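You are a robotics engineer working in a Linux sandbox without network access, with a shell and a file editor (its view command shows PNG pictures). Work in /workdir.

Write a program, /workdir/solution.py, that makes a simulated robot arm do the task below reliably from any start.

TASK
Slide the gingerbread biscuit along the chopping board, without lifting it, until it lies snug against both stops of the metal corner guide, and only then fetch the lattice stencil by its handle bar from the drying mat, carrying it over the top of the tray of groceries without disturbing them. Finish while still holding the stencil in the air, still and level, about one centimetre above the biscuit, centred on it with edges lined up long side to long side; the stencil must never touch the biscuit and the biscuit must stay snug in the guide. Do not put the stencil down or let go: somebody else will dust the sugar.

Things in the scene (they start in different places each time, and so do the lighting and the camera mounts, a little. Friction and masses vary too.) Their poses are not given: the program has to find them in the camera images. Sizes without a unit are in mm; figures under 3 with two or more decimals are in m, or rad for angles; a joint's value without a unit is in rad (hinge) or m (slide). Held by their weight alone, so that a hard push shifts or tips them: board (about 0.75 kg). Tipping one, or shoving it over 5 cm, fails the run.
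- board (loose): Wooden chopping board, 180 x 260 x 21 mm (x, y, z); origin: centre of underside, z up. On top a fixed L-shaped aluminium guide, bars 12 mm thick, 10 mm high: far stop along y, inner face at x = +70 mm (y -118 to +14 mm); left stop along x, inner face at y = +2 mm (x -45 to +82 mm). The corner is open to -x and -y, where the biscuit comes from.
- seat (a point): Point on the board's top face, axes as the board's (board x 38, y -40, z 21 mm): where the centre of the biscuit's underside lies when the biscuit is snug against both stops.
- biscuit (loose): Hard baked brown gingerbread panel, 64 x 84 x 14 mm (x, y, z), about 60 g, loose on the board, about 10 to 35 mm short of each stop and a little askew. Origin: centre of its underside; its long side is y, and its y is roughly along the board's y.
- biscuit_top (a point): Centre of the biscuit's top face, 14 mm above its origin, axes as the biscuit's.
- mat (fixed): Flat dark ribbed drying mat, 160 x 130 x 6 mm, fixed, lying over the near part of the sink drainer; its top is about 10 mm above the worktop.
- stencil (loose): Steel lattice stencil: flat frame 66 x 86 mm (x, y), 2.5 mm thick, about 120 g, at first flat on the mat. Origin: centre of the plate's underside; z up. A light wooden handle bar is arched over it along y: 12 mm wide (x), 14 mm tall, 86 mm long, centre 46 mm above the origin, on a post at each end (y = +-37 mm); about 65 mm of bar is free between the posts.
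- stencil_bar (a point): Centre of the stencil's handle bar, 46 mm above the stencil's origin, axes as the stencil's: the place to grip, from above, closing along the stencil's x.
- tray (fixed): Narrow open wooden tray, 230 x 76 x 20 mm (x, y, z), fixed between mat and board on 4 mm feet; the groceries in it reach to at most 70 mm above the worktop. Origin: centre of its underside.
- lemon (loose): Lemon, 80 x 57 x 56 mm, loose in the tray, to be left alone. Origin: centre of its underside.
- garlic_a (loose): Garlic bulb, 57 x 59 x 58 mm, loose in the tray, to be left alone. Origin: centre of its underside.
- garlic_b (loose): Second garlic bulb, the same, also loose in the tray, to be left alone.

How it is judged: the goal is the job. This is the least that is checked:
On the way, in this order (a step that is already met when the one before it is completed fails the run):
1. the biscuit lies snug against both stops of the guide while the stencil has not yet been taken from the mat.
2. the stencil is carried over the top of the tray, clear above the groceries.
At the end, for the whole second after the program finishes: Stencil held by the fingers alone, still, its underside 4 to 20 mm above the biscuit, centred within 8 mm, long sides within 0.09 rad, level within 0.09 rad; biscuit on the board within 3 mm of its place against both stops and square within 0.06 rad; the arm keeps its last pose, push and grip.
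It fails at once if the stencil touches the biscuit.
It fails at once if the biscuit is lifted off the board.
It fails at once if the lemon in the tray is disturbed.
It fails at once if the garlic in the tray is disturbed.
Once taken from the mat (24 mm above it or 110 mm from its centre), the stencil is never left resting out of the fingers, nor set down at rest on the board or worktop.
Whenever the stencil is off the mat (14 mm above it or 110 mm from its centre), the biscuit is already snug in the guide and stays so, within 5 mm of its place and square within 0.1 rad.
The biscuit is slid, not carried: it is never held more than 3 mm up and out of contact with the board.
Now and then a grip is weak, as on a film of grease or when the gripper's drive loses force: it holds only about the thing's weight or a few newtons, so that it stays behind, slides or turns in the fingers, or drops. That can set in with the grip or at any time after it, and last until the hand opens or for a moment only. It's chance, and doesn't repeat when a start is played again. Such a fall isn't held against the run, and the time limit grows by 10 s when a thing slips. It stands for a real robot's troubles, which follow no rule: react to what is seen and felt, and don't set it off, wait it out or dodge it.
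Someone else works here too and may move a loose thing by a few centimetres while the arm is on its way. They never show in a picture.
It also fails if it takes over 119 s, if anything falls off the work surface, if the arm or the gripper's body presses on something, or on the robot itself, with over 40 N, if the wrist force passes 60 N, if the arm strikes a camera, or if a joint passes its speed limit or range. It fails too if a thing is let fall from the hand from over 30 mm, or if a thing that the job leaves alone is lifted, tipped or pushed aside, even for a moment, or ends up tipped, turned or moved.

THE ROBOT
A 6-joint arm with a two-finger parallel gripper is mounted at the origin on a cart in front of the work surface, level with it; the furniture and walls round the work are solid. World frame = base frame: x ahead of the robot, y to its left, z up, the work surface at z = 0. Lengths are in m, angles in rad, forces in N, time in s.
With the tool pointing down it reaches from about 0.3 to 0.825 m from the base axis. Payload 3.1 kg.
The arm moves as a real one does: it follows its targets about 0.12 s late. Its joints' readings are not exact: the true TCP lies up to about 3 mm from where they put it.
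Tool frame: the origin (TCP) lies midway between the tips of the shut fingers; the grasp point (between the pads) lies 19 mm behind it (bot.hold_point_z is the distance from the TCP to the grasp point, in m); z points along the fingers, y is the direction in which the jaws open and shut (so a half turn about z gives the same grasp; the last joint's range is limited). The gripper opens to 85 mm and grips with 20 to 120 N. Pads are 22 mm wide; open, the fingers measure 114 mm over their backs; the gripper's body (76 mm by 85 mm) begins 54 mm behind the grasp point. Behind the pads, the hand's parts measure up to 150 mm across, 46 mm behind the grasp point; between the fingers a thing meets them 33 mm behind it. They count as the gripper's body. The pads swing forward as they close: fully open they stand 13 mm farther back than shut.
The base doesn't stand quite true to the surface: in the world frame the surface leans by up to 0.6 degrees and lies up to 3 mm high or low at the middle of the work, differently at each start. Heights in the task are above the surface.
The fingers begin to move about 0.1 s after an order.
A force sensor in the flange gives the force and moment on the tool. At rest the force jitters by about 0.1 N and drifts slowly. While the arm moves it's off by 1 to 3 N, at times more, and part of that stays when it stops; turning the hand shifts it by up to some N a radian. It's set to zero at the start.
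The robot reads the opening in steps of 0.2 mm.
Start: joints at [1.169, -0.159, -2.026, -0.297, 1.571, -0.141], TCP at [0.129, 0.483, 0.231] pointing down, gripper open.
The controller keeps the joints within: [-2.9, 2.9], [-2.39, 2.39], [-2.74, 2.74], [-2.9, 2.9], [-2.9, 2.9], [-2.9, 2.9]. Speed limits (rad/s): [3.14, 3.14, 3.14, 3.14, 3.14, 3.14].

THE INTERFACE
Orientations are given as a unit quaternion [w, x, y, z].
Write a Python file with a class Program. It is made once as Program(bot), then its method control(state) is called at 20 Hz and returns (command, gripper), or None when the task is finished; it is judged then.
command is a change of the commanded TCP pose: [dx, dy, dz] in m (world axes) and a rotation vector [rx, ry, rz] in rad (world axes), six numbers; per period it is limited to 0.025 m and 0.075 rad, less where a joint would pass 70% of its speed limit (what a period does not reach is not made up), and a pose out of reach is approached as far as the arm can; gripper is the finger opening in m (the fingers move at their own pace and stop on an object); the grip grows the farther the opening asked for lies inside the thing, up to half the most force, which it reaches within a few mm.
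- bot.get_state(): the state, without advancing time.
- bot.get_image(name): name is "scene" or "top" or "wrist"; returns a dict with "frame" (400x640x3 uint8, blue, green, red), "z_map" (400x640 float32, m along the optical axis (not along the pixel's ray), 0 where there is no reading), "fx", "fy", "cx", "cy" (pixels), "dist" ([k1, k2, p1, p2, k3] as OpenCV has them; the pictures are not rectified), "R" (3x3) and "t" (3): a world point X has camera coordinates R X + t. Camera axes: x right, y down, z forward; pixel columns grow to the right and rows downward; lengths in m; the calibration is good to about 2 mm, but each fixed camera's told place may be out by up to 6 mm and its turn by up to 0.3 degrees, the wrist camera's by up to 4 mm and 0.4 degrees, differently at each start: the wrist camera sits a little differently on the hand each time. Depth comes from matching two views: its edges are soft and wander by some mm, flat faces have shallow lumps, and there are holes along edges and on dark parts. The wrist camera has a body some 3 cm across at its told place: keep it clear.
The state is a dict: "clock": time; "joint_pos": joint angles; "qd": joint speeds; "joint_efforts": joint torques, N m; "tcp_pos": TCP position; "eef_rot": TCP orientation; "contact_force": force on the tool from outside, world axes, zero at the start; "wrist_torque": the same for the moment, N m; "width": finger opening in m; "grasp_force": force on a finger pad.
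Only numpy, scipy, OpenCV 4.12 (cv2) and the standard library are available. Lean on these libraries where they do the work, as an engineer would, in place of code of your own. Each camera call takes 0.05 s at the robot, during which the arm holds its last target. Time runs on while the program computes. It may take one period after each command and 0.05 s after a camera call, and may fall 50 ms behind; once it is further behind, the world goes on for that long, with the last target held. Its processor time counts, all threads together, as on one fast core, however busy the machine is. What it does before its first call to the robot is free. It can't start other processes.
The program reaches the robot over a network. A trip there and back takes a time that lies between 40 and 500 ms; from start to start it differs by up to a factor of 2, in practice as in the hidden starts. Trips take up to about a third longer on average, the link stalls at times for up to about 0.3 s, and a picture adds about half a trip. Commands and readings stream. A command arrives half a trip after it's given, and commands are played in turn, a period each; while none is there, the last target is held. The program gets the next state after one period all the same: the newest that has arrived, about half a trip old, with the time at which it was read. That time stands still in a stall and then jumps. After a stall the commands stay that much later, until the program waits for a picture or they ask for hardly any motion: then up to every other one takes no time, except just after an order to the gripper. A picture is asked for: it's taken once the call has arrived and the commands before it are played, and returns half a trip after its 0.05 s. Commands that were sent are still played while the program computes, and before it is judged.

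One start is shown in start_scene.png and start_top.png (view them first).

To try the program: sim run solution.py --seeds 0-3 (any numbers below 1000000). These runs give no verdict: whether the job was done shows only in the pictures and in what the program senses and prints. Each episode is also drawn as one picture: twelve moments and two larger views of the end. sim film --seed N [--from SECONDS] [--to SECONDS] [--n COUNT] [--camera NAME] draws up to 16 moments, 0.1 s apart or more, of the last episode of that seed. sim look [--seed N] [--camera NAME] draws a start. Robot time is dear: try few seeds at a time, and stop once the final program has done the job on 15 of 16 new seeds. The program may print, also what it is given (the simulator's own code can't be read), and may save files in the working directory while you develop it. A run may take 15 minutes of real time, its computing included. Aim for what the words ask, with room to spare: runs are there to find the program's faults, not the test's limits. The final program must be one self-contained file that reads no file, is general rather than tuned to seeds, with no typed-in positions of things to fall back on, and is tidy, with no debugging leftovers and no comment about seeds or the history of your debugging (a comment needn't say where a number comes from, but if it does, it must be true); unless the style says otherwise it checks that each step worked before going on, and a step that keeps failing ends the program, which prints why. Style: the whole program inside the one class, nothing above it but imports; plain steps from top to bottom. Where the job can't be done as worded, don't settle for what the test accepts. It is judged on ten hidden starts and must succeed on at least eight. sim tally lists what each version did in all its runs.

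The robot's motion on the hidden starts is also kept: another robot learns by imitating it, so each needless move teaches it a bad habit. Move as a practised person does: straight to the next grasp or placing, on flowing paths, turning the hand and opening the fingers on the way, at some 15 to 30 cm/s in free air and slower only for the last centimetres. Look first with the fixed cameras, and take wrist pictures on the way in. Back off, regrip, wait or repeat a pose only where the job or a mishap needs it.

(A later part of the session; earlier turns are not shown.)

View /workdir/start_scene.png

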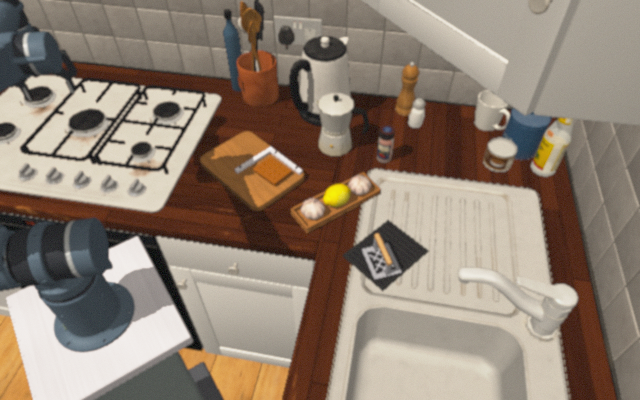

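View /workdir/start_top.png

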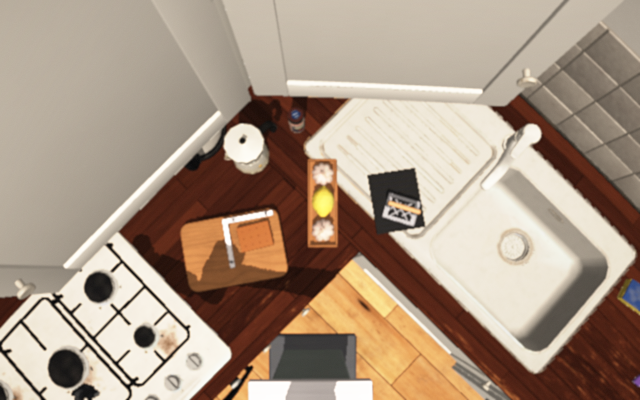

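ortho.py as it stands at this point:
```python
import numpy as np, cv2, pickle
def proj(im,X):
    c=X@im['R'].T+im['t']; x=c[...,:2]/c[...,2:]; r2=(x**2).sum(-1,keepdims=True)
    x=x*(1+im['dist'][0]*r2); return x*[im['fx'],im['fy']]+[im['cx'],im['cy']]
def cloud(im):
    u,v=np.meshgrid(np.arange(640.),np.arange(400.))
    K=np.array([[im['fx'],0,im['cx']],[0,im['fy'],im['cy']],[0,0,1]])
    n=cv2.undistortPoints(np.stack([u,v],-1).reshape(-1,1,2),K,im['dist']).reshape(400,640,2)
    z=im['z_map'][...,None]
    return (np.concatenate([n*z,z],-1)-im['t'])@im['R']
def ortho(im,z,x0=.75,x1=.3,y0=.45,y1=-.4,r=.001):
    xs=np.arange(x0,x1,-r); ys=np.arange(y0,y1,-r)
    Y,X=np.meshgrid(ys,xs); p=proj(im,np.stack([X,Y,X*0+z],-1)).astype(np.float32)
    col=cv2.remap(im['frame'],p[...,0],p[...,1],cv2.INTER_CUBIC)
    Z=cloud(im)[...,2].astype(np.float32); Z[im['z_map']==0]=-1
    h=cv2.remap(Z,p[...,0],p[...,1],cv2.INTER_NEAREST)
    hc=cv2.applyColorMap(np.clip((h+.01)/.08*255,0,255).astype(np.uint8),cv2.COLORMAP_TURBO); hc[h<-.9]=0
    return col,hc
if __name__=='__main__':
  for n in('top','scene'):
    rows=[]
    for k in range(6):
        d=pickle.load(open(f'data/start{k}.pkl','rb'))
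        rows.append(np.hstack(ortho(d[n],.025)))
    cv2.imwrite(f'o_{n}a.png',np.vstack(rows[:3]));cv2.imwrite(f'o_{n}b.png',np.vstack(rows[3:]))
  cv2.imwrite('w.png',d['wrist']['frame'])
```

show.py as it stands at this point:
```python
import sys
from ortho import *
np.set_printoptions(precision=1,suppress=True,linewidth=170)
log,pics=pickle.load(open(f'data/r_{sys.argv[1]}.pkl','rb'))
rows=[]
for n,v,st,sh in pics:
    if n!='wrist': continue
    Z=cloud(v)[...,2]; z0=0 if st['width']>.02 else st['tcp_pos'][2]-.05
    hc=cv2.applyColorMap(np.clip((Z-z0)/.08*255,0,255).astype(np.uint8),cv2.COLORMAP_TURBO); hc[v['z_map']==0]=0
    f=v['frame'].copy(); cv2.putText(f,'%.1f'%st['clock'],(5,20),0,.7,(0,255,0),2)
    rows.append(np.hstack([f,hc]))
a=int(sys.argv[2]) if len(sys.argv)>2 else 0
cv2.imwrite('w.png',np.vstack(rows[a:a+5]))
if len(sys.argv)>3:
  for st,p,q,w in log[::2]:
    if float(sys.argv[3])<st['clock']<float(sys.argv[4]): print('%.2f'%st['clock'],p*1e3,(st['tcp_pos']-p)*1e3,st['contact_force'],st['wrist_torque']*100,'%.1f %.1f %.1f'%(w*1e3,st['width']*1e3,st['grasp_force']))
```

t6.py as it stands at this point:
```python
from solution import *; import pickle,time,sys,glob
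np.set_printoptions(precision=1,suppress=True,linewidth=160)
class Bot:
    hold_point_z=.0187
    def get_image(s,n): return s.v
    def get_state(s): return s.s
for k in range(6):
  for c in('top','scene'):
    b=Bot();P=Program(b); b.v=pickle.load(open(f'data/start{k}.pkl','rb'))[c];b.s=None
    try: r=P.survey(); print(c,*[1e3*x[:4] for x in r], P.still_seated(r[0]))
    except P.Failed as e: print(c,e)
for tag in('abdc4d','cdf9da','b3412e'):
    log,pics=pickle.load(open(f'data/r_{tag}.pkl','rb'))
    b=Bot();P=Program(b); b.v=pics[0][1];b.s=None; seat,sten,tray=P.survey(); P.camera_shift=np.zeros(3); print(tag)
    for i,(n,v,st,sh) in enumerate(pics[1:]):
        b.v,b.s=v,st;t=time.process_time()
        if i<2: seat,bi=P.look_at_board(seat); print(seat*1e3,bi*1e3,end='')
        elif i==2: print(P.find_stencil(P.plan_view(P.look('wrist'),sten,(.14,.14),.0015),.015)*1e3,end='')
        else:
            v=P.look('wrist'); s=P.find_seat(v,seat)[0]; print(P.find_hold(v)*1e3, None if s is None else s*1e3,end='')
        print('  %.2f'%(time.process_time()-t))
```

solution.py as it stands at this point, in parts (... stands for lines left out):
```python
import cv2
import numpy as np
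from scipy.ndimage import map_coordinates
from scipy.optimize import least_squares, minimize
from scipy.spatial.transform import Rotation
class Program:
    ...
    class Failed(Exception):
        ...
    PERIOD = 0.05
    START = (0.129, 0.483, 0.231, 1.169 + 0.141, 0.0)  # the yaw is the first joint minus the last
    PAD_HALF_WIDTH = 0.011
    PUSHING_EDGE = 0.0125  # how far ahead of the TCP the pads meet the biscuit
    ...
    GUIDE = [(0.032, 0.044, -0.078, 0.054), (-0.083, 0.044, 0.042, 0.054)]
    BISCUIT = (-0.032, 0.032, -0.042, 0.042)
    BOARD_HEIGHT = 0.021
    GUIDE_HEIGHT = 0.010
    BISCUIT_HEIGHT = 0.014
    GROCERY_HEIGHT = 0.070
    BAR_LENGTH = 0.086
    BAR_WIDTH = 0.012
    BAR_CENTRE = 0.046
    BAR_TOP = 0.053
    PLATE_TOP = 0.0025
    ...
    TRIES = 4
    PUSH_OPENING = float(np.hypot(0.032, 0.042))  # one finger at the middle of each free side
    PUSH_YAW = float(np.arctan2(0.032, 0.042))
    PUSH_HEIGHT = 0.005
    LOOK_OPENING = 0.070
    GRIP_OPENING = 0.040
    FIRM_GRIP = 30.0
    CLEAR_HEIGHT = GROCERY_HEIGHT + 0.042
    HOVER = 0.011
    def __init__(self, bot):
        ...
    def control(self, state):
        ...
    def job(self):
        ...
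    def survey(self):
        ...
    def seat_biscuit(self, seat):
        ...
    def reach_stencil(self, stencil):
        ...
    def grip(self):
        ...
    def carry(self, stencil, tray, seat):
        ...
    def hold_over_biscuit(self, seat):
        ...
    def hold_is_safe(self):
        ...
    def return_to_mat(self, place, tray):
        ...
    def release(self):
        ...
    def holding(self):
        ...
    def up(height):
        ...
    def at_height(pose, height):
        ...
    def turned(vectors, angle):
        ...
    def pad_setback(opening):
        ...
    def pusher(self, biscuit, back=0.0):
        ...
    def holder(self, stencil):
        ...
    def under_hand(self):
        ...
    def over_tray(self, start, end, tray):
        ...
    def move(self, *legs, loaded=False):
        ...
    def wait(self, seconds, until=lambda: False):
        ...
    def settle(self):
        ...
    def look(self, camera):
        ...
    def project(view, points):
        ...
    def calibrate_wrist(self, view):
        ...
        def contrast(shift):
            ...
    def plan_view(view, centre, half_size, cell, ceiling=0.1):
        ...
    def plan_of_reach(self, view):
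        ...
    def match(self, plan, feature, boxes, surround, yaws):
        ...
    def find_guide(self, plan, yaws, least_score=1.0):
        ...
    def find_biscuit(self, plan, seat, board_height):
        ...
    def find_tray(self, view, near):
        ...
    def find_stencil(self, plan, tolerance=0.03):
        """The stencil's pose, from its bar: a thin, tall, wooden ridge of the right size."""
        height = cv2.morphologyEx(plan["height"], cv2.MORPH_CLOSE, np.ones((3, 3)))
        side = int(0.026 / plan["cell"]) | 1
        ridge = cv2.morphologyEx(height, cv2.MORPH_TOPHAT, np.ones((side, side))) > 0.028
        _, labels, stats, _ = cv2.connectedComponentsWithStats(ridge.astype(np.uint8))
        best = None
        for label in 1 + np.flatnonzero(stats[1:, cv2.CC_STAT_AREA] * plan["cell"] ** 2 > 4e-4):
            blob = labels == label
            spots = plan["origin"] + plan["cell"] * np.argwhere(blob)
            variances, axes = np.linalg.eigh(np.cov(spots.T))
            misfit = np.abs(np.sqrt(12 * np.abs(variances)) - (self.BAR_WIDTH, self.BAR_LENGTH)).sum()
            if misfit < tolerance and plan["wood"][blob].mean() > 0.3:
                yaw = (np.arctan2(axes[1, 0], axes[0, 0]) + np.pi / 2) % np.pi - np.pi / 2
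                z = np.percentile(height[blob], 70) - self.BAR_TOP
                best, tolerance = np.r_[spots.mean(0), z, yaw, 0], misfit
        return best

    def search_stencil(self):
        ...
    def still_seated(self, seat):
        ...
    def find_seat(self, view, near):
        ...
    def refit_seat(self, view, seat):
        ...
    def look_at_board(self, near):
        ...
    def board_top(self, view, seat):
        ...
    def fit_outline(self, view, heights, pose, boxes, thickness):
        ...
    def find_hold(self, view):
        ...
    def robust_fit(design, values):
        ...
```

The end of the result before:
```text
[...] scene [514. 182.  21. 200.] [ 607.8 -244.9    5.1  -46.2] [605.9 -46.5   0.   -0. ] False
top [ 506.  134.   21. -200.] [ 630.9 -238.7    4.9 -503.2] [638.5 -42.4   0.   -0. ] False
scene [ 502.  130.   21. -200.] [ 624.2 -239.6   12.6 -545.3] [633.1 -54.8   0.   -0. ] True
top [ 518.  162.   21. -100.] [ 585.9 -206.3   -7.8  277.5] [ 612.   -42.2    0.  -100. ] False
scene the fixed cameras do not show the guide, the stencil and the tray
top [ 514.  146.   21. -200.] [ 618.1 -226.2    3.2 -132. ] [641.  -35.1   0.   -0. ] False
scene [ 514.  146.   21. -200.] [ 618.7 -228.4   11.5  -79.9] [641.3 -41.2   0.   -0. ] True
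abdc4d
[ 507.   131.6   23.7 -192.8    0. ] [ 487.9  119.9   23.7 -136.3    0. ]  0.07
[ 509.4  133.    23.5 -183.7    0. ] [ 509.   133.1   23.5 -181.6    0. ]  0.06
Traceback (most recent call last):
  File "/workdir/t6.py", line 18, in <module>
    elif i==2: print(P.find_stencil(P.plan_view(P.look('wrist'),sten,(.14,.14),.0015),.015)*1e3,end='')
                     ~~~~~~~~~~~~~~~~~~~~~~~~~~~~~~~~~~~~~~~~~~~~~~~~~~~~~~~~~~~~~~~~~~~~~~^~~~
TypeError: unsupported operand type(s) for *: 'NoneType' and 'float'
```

```bash
cd /workdir; cat > t7.py <<'E'
exec(open('t6.py').read().split('for k in')[0])
from ortho import cloud
out=[]
for tag in('abdc4d','cdf9da','b3412e'):
    log,pics=pickle.load(open(f'data/r_{tag}.pkl','rb'))
    b=Bot();P=Program(b); b.v=pics[0][1];b.s=None; seat,sten,tray=P.survey(); P.camera_shift=np.zeros(3)
    n,b.v,b.s,_=pics[3]; p=P.plan_view(P.look('wrist'),sten,(.07,.07),.0015)
    h=p['height']; im=cv2.applyColorMap(np.clip(h/.08*255,0,255).astype(np.uint8),cv2.COLORMAP_TURBO)
    xy=np.argwhere(h>.04)*.0015; print(np.sqrt(12*np.linalg.eigvalsh(np.cov(xy.T)))*1e3)
    out.append(np.vstack([im,np.dstack([p['wood']*255]*3).astype(np.uint8)]))
    v=P.look('wrist'); X=v['points'].reshape(-1,3); s=P.find_stencil(P.plan_view(v,sten,(.14,.14),.0015),.05); print(s*1e3)
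    L=P.turned(X[:,:2]-s[:2],-s[3]); ok=(np.abs(L[:,0])<.003)&(np.abs(L[:,1])<.06)
    print([ (y,round(1e3*float(np.max(X[ok&(np.abs(L[:,1]-y/1e3)<.001),2],initial=0)))) for y in list(range(-50,-34,2))+[0]+list(range(34,52,2))])
cv2.imwrite('w.png',cv2.resize(np.hstack(out),None,fx=4,fy=4,interpolation=0))
E
python3 t7.py
```

View /workdir/w.png

```text
[60.4 88.2]
[ 622.4 -246.8   11.6 -508.1    0. ]
[(-50, 42), (-48, 116), (-46, 0), (-44, 0), (-42, 120), (-40, 123), (-38, 58), (-36, 126), (0, 159), (34, 65), (36, 66), (38, 65), (40, 66), (42, 65), (44, 65), (46, 65), (48, 65), (50, 64)]
[70.4 84.4]
[ 605.8 -252.6   10.3  -24.4    0. ]
[(-50, 0), (-48, 0), (-46, 0), (-44, 0), (-42, 58), (-40, 61), (-38, 62), (-36, 64), (0, 148), (34, 64), (36, 64), (38, 64), (40, 64), (42, 64), (44, 63), (46, 61), (48, 12), (50, 11)]
[58.9 87.1]
[ 598.2 -235.8    8.3   -5.     0. ]
[(-50, 39), (-48, 0), (-46, 0), (-44, 0), (-42, 0), (-40, 52), (-38, 55), (-36, 56), (0, 160), (34, 62), (36, 63), (38, 62), (40, 62), (42, 62), (44, 62), (46, 62), (48, 62), (50, 61)]
```

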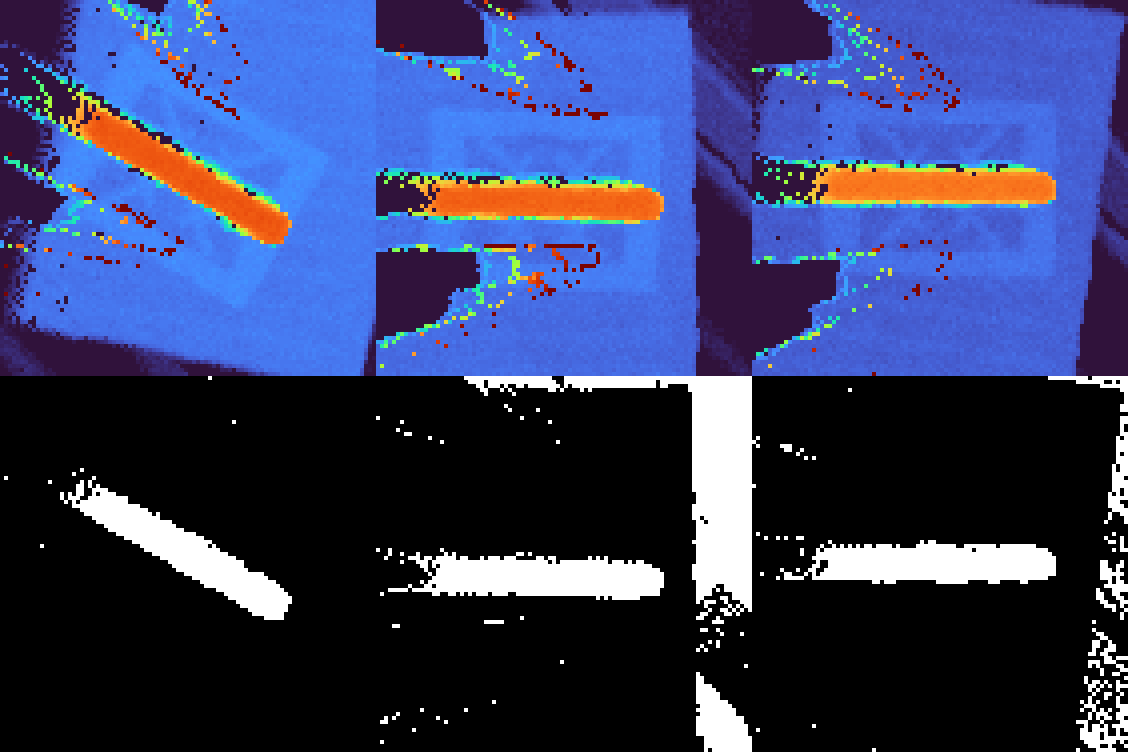

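```bash
cd /workdir; python3 - <<'E'
s=open('solution.py').read()
a=s.index("        _, labels, stats, _ = cv2.conn"); b=s.index("        return best\n")
s=s[:a]+'''        wood = cv2.morphologyEx(plan["wood"].astype(np.uint8), cv2.MORPH_CLOSE, np.ones((3, 3)))
        _, labels, stats, _ = cv2.connectedComponentsWithStats(wood * ridge)
        best = None
        for label in 1 + np.flatnonzero(stats[1:, cv2.CC_STAT_AREA] * plan["cell"] ** 2 > 4e-4):
            blob = labels == label
            top = np.percentile(height[blob], 70)
            spots = plan["origin"] + plan["cell"] * np.argwhere(blob & (height > top - 0.012))
            variances, axes = np.linalg.eigh(np.cov(spots.T))
            misfit = np.abs(np.sqrt(12 * np.abs(variances)) - (self.BAR_WIDTH, self.BAR_LENGTH)).sum()
            if misfit < tolerance:
                yaw = (np.arctan2(axes[1, 0], axes[0, 0]) + np.pi / 2) % np.pi - np.pi / 2
                best, tolerance = np.r_[spots.mean(0), top - self.BAR_TOP, yaw, 0], misfit
'''+s[b:]
open('solution.py','w').write(s)
E
sed 's/^            if misfit < tolerance:/            print("   misfit",round(misfit*1e3,1),end=" ")\n&/' solution.py > soldbg.py; sed -i 's/from solution/from soldbg/' t6.py; OMP_NUM_THREADS=1 python3 t6.py
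```

```text
   misfit 1.8    misfit 55.4 top [ 494.  134.   21. -200.] [ 599.  -227.1    5.9   25.1] [651.5 -41.6   0.   -0. ] False
   misfit 12.0    misfit 105.5    misfit 60.1    misfit 57.2    misfit 52.1 scene [ 486.  142.   21. -100.] [ 597.1 -230.     2.1   59.6] [646.5 -39.    0.   -0. ] False
   misfit 3.0    misfit 64.1    misfit 64.1 top [486. 134.  21. 100.] [ 615.2 -258.5    8.9  457.3] [615.6 -47.3   0.   -0. ] False
   misfit 9.0    misfit 159.1    misfit 63.5    misfit 65.0 scene [490. 142.  21.  -0.] [ 614.3 -244.7   -1.   425.6] [617.2 -41.4   0.   -0. ] False
   misfit 4.7    misfit 53.1    misfit 13.2    misfit 32.9 top [510. 190.  21. 200.] [ 601.2 -242.5    0.2  -40. ] [600.6 -36.3   0.   -0. ] False
   misfit 58.7    misfit 27.3    misfit 12.4    misfit 223.8    misfit 61.3    misfit 63.9    misfit 58.8    misfit 45.9    misfit 28.3    misfit 36.9    misfit 46.0    misfit 57.9 scene [514. 182.  21. 200.] [ 607.5 -245.5    5.1  -49.5] [605.7 -46.7   0.   -0. ] False
   misfit 10.6    misfit 51.3    misfit 52.3 top [ 506.  134.   21. -200.] [ 630.9 -238.7    4.9 -503.2] [638.5 -42.4   0.   -0. ] False
   misfit 2.4    misfit 138.8    misfit 51.1    misfit 58.7 scene [ 502.  130.   21. -200.] [ 623.3 -240.5   12.6 -537.8] [632.6 -50.2   0.   -0. ] True
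   misfit 2.4    misfit 29.8    misfit 29.9 top [ 518.  162.   21. -100.] [ 586.2 -206.4   -7.8  269.5] [ 612.1  -42.2    0.  -100. ] False
   misfit 58.0    misfit 83.2    misfit 53.6    misfit 59.8    misfit 68.0    misfit 57.8    misfit 69.0    misfit 58.0    misfit 83.2    misfit 53.6    misfit 59.8    misfit 68.0    misfit 57.8    misfit 69.0    misfit 58.0    misfit 83.2    misfit 53.6    misfit 59.8    misfit 68.0    misfit 57.8    misfit 69.0    misfit 58.0    misfit 83.2    misfit 53.6    misfit 59.8    misfit 68.0    misfit 57.8    misfit 69.0 scene the fixed cameras do not show the guide, the stencil and the tray
   misfit 11.1 top [ 514.  146.   21. -200.] [ 617.8 -225.2    3.2 -112.5] [640.9 -34.6   0.   -0. ] False
   misfit 101.0    misfit 3.4    misfit 55.6    misfit 63.8    misfit 49.3 scene [ 514.  146.   21. -200.] [ 618.6 -227.1   11.5  -87.3] [641.3 -40.6   0.   -0. ] True
   misfit 10.6    misfit 51.3    misfit 52.3 abdc4d
[ 507.   131.6   23.7 -192.8    0. ] [ 487.9  119.9   23.7 -136.3    0. ]  0.08
[ 509.4  133.    23.5 -183.7    0. ] [ 509.   133.1   23.5 -181.6    0. ]  0.06
   misfit 4.6 [ 625.6 -241.2   11.7 -522.7    0. ]  0.01
[ 8.  27.6 -4.9] [ 508.1  134.    23.6 -180.4    0. ]  0.05
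[ 8.3 28.9 -3. ] [ 507.9  134.1   23.4 -184.4    0. ]  0.05
   misfit 4.7    misfit 53.1    misfit 13.2    misfit 32.9 cdf9da
[517.2 180.2  20.7 179.4   0. ] [498.4 152.7  20.7 157.2   0. ]  0.07
[520.  182.4  20.4 192.    0. ] [519.5 182.9  20.4 192.3   0. ]  0.06
   misfit 4.6 [ 606.  -251.2   10.3  -32.     0. ]  0.01
[-1.3 28.6  3.9] [518.1 183.9  20.7 193.7   0. ]  0.05
[ 1.5 28.9  3.4] [518.4 184.2  20.4 196.7   0. ]  0.05
   misfit 1.8    misfit 55.4 b3412e
[ 492.1  133.1   20.7 -166.2    0. ] [ 470.1  118.4   20.7 -274.5    0. ]  0.07
[ 494.7  135.    20.3 -154.8    0. ] [ 494.8  135.3   20.3 -150.9    0. ]  0.06
   misfit 5.2 [ 598.2 -231.2    8.3  -13.8    0. ]  0.01
[-1.7 32.  94.6] [ 494.5  136.5   20.4 -157.3    0. ]  0.05
[ 1.  32.1 90.2] [ 494.1  136.7   20.2 -154.7    0. ]  0.05
```

```bash
cd /workdir; python3 show.py b3412e 2 10.5 15; cat > t7.py <<'E'
exec(open('t6.py').read().split('for k in')[0])
out=[]
for tag in('abdc4d','cdf9da','b3412e'):
    log,pics=pickle.load(open(f'data/r_{tag}.pkl','rb'))
    b=Bot();P=Program(b);P.camera_shift=np.zeros(3); row=[]
    for i in(4,5):
        n,b.v,b.s,_=pics[i]; v=P.look('wrist'); X=(v['points'].reshape(-1,3)-b.s['tcp_pos'])@v['hand'].as_matrix(); C=v['frame'].reshape(-1,3)
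        h=P.find_hold(v); L=P.turned(X[:,::2],-h[2]); d=P.turned(h[:2],-h[2])[1]
        im=np.full((440,400,3),40,np.uint8);im[:,:,0]=90
        ok=(np.abs(L[:,1]-d+.0025)<.003)&(np.abs(X[:,1])<.045)&(np.abs(L[:,0])<.054)
        for (x,_),y,c in zip(L[ok],X[ok,1],C[ok]): cv2.circle(im,(int(200+y*4000),int(220-x*4000)),1,c.tolist(),-1)
        for x in(43,33,-43): cv2.line(im,(0,220-4*x),(400,220-4*x),(0,255,0))
        row.append(im)
    out.append(np.vstack(row))
cv2.imwrite('h.png',np.hstack(out))
E
python3 t7.py
```

View /workdir/w.png

View /workdir/h.png

```text
10.61 [ 598.3 -235.3   44.5] [ 2.9  6.1 39.3] [ 0.9  0.4 -0.6] [ 1.2 -0.8  1. ] 45.0 45.1 0.0
10.73 [ 598.3 -235.    38.8] [ 1.9  3.3 33.1] [0.1 0.5 0.3] [-3.7  1.5  1.5] 45.0 45.1 0.0
10.82 [ 598.3 -234.9   36. ] [ 1.1  1.6 26.7] [ 0.1 -0.1  0.4] [-2.   0.4  0.6] 45.0 45.1 0.0
10.91 [ 598.3 -234.9   35.6] [ 0.7  0.8 18.9] [ 0.4 -0.2  0.8] [-2.1  0.   0.8] 45.0 45.1 0.0
11.03 [ 598.3 -234.9   35.6] [0.  0.4 8.4] [ 0.1  0.3 -0. ] [-2.2  0.8  0.2] 45.0 45.1 0.0
11.13 [ 598.3 -234.9   35.6] [0.  0.2 3.6] [0.2 0.7 0.1] [-0.9  0.2  0.9] 45.0 45.1 0.0
11.23 [ 598.3 -234.9   35.6] [-0.1  0.2  1. ] [-0.   0.6  0.1] [-1.4 -0.9  0.8] 45.0 45.1 0.0
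11.32 [ 598.3 -234.9   35.6] [ 0.  -0.   0.6] [0.  0.4 0.5] [-2.5 -0.3  0.9] 0.0 45.1 0.0
11.43 [ 598.3 -234.9   35.6] [ 0.1 -0.1  0.6] [0.  0.4 0.5] [-1.7 -0.4  1. ] 0.0 45.1 0.0
11.53 [ 598.3 -234.9   35.6] [ 0.  -0.1  0.6] [0.2 0.6 0.4] [-1.8  0.3  0.7] 0.0 45.1 0.0
11.63 [ 598.3 -234.9   35.6] [ 0.  -0.1  0.6] [-0.   0.5  0.4] [-0.9 -0.4  0.3] 0.0 44.6 0.0
11.73 [ 598.3 -234.9   35.6] [-0.  -0.1  0.5] [0.3 0.2 0.3] [-1.5  0.5  1.4] 0.0 30.4 0.0
11.83 [ 598.3 -234.9   35.6] [-0.  -0.1  0.5] [0.4 0.3 0.6] [-1.2 -1.  -0.1] 0.0 15.4 0.0
11.93 [ 598.3 -234.9   35.6] [ 0.1 -0.1  0.6] [ 1.   0.1 -0.2] [-4.  -9.1 -0.2] 0.0 11.0 58.9
12.03 [ 598.3 -234.9   35.6] [ 0.1 -0.2  0.6] [-0.2  0.5  1.9] [ 4.4 10.3  0.5] 0.0 11.0 59.3
12.12 [ 598.3 -234.9   35.6] [ 0.1 -0.2  0.6] [0.3 0.2 1.3] [-2.5 -0.7 -2.4] 0.0 11.0 59.3
12.21 [ 598.3 -234.9   35.6] [ 0.  -0.1  0.5] [ 1.7 -0.3  0.8] [-13.5 -22.2   0.6] 0.0 11.5 28.9
12.32 [ 597.9 -235.7   38.5] [ 0.4  0.7 -2.3] [ 1.3 -0.2  1.1] [-11.1 -22.7   0.8] 0.0 11.5 27.6
12.43 [ 596.7 -238.2   46.8] [  1.7   3.2 -10.6] [ 1.2 -0.5  1.4] [-12.1 -22.4   0.2] 0.0 11.5 27.6
12.53 [ 594.9 -241.8   60.9] [  3.5   6.8 -24.7] [ 1.3 -0.4  1. ] [-13.9 -23.   -0.1] 0.0 11.5 27.6
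12.64 [ 594.  -243.4   80.1] [  4.3   8.4 -44. ] [ 1.2 -0.5  1.3] [-12.3 -22.9  -0.4] 0.0 11.5 27.6
12.68 [ 597.  -237.6   98.6] [  1.4   2.7 -62.4] [ 1.2 -0.2  1.2] [-12.6 -22.8  -0.7] 0.0 11.5 27.6
12.82 [ 603.6 -224.3  111.4] [ -9.  -11.  -72.1] [ 0.7  1.6 -2.4] [-1.  -0.4  0.9] 0.0 11.5 27.0
12.93 [ 611.3 -208.2  119.9] [-19.6 -30.  -68. ] [-0.9  0.8 -2.3] [-2.5  3.3  0.3] 0.0 11.5 27.0
13.01 [ 618.9 -191.1  126.1] [-28.8 -49.  -60.3] [ 0.2  1.  -2.8] [-4.1  2.3  0.5] 0.0 11.5 27.0
13.12 [ 626.2 -173.3  130.8] [-35.1 -68.3 -44. ] [ 0.8  0.5 -1. ] [-4.7 -0.5  0.9] 0.0 11.5 27.0
13.22 [ 633.  -155.1  134.4] [-37.8 -80.6 -31.8] [ 0.8  0.2 -1.6] [-2.4 -5.4  0.9] 0.0 11.5 25.8
13.33 [ 639.1 -136.4  137.2] [-35.5 -81.4 -24.8] [ 0.3  0.8 -2.2] [-0.3 -1.  -0.5] 0.0 11.5 24.7
13.40 [ 644.3 -117.5  139.4] [-35.6 -89.3 -22.5] [ 0.7 -0.2 -1.7] [-1.9 -1.1 -0.2] 0.0 11.5 24.7
13.47 [648.5 -98.2 140.9] [-34.  -95.6 -20.1] [ 1.2 -0.  -1.6] [-1.9 -1.9  0.7] 0.0 11.5 24.7
13.58 [651.4 -78.7 141.9] [-29.  -95.9 -16.5] [-0.4 -1.1 -2.6] [-1.4 -1.5 -0.1] 0.0 11.5 24.7
13.73 [652.4 -58.9 142.4] [-20.2 -88.3 -12.2] [ 0.1 -0.2 -1.9] [-1.5 -1.8 -0. ] 0.0 11.5 26.8
13.84 [651.2 -39.2 142.3] [-12.9 -87.7  -9.3] [ 0.4 -1.1 -1.6] [-1.1 -2.  -0.1] 0.0 11.5 26.8
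13.89 [647.2 -19.8 141.5] [ -6.4 -97.6  -7.6] [-0.3  0.5 -0.9] [-0.4 -1.6 -0.5] 0.0 11.5 26.8
13.97 [640.4  -1.3 140.3] [   3.7 -100.1   -5.3] [ 0.4  0.3 -0.6] [-0.6 -2.3  0. ] 0.0 11.5 26.8
14.13 [631.1  16.1 138.5] [ 17.  -86.7  -2. ] [ 1.3  0.5 -0.9] [-0.2 -2.9  0.6] 0.0 11.5 26.8
14.19 [619.9  32.2 136.3] [ 29.6 -91.7   2.3] [ 0.9 -0.2  0.2] [ -1.5 -11.3  -1.1] 0.0 11.5 26.8
14.33 [607.2  47.2 133.8] [ 37.9 -78.8   4.2] [ 1.3  1.2 -2.4] [ 0.2 -2.3 -1.1] 0.0 11.5 26.8
14.40 [593.4  61.1 131.1] [ 47.9 -79.8   6.2] [ 1.3 -1.2 -2.8] [-0.  -3.3 -0.9] 0.0 11.5 26.8
14.51 [578.8  74.1 128.2] [ 54.  -72.    7.7] [ 0.3 -0.6 -2.2] [-0.2 -3.4  0.2] 0.0 11.5 26.8
14.62 [563.6  86.4 125.2] [ 57.7 -62.3   8.6] [-0.2  1.  -0.8] [ 0.8 -0.9 -0.1] 0.0 11.5 26.8
14.70 [548.   98.2 122.1] [ 64.6 -62.4  10.1] [ 0.9 -0.2 -0.3] [-5.1  0.1 -1.1] 0.0 11.5 26.8
14.83 [532.1 109.6 119. ] [ 62.9 -54.8  10. ] [-0.1  0.3 -1.3] [-0.3 -1.3 -0.2] 0.0 11.5 26.8
14.94 [516.3 120.4 115.9] [ 63.1 -51.3  10.3] [-0.8 -1.5 -1.7] [-0.2 -0.8  0.3] 0.0 11.5 26.8
```

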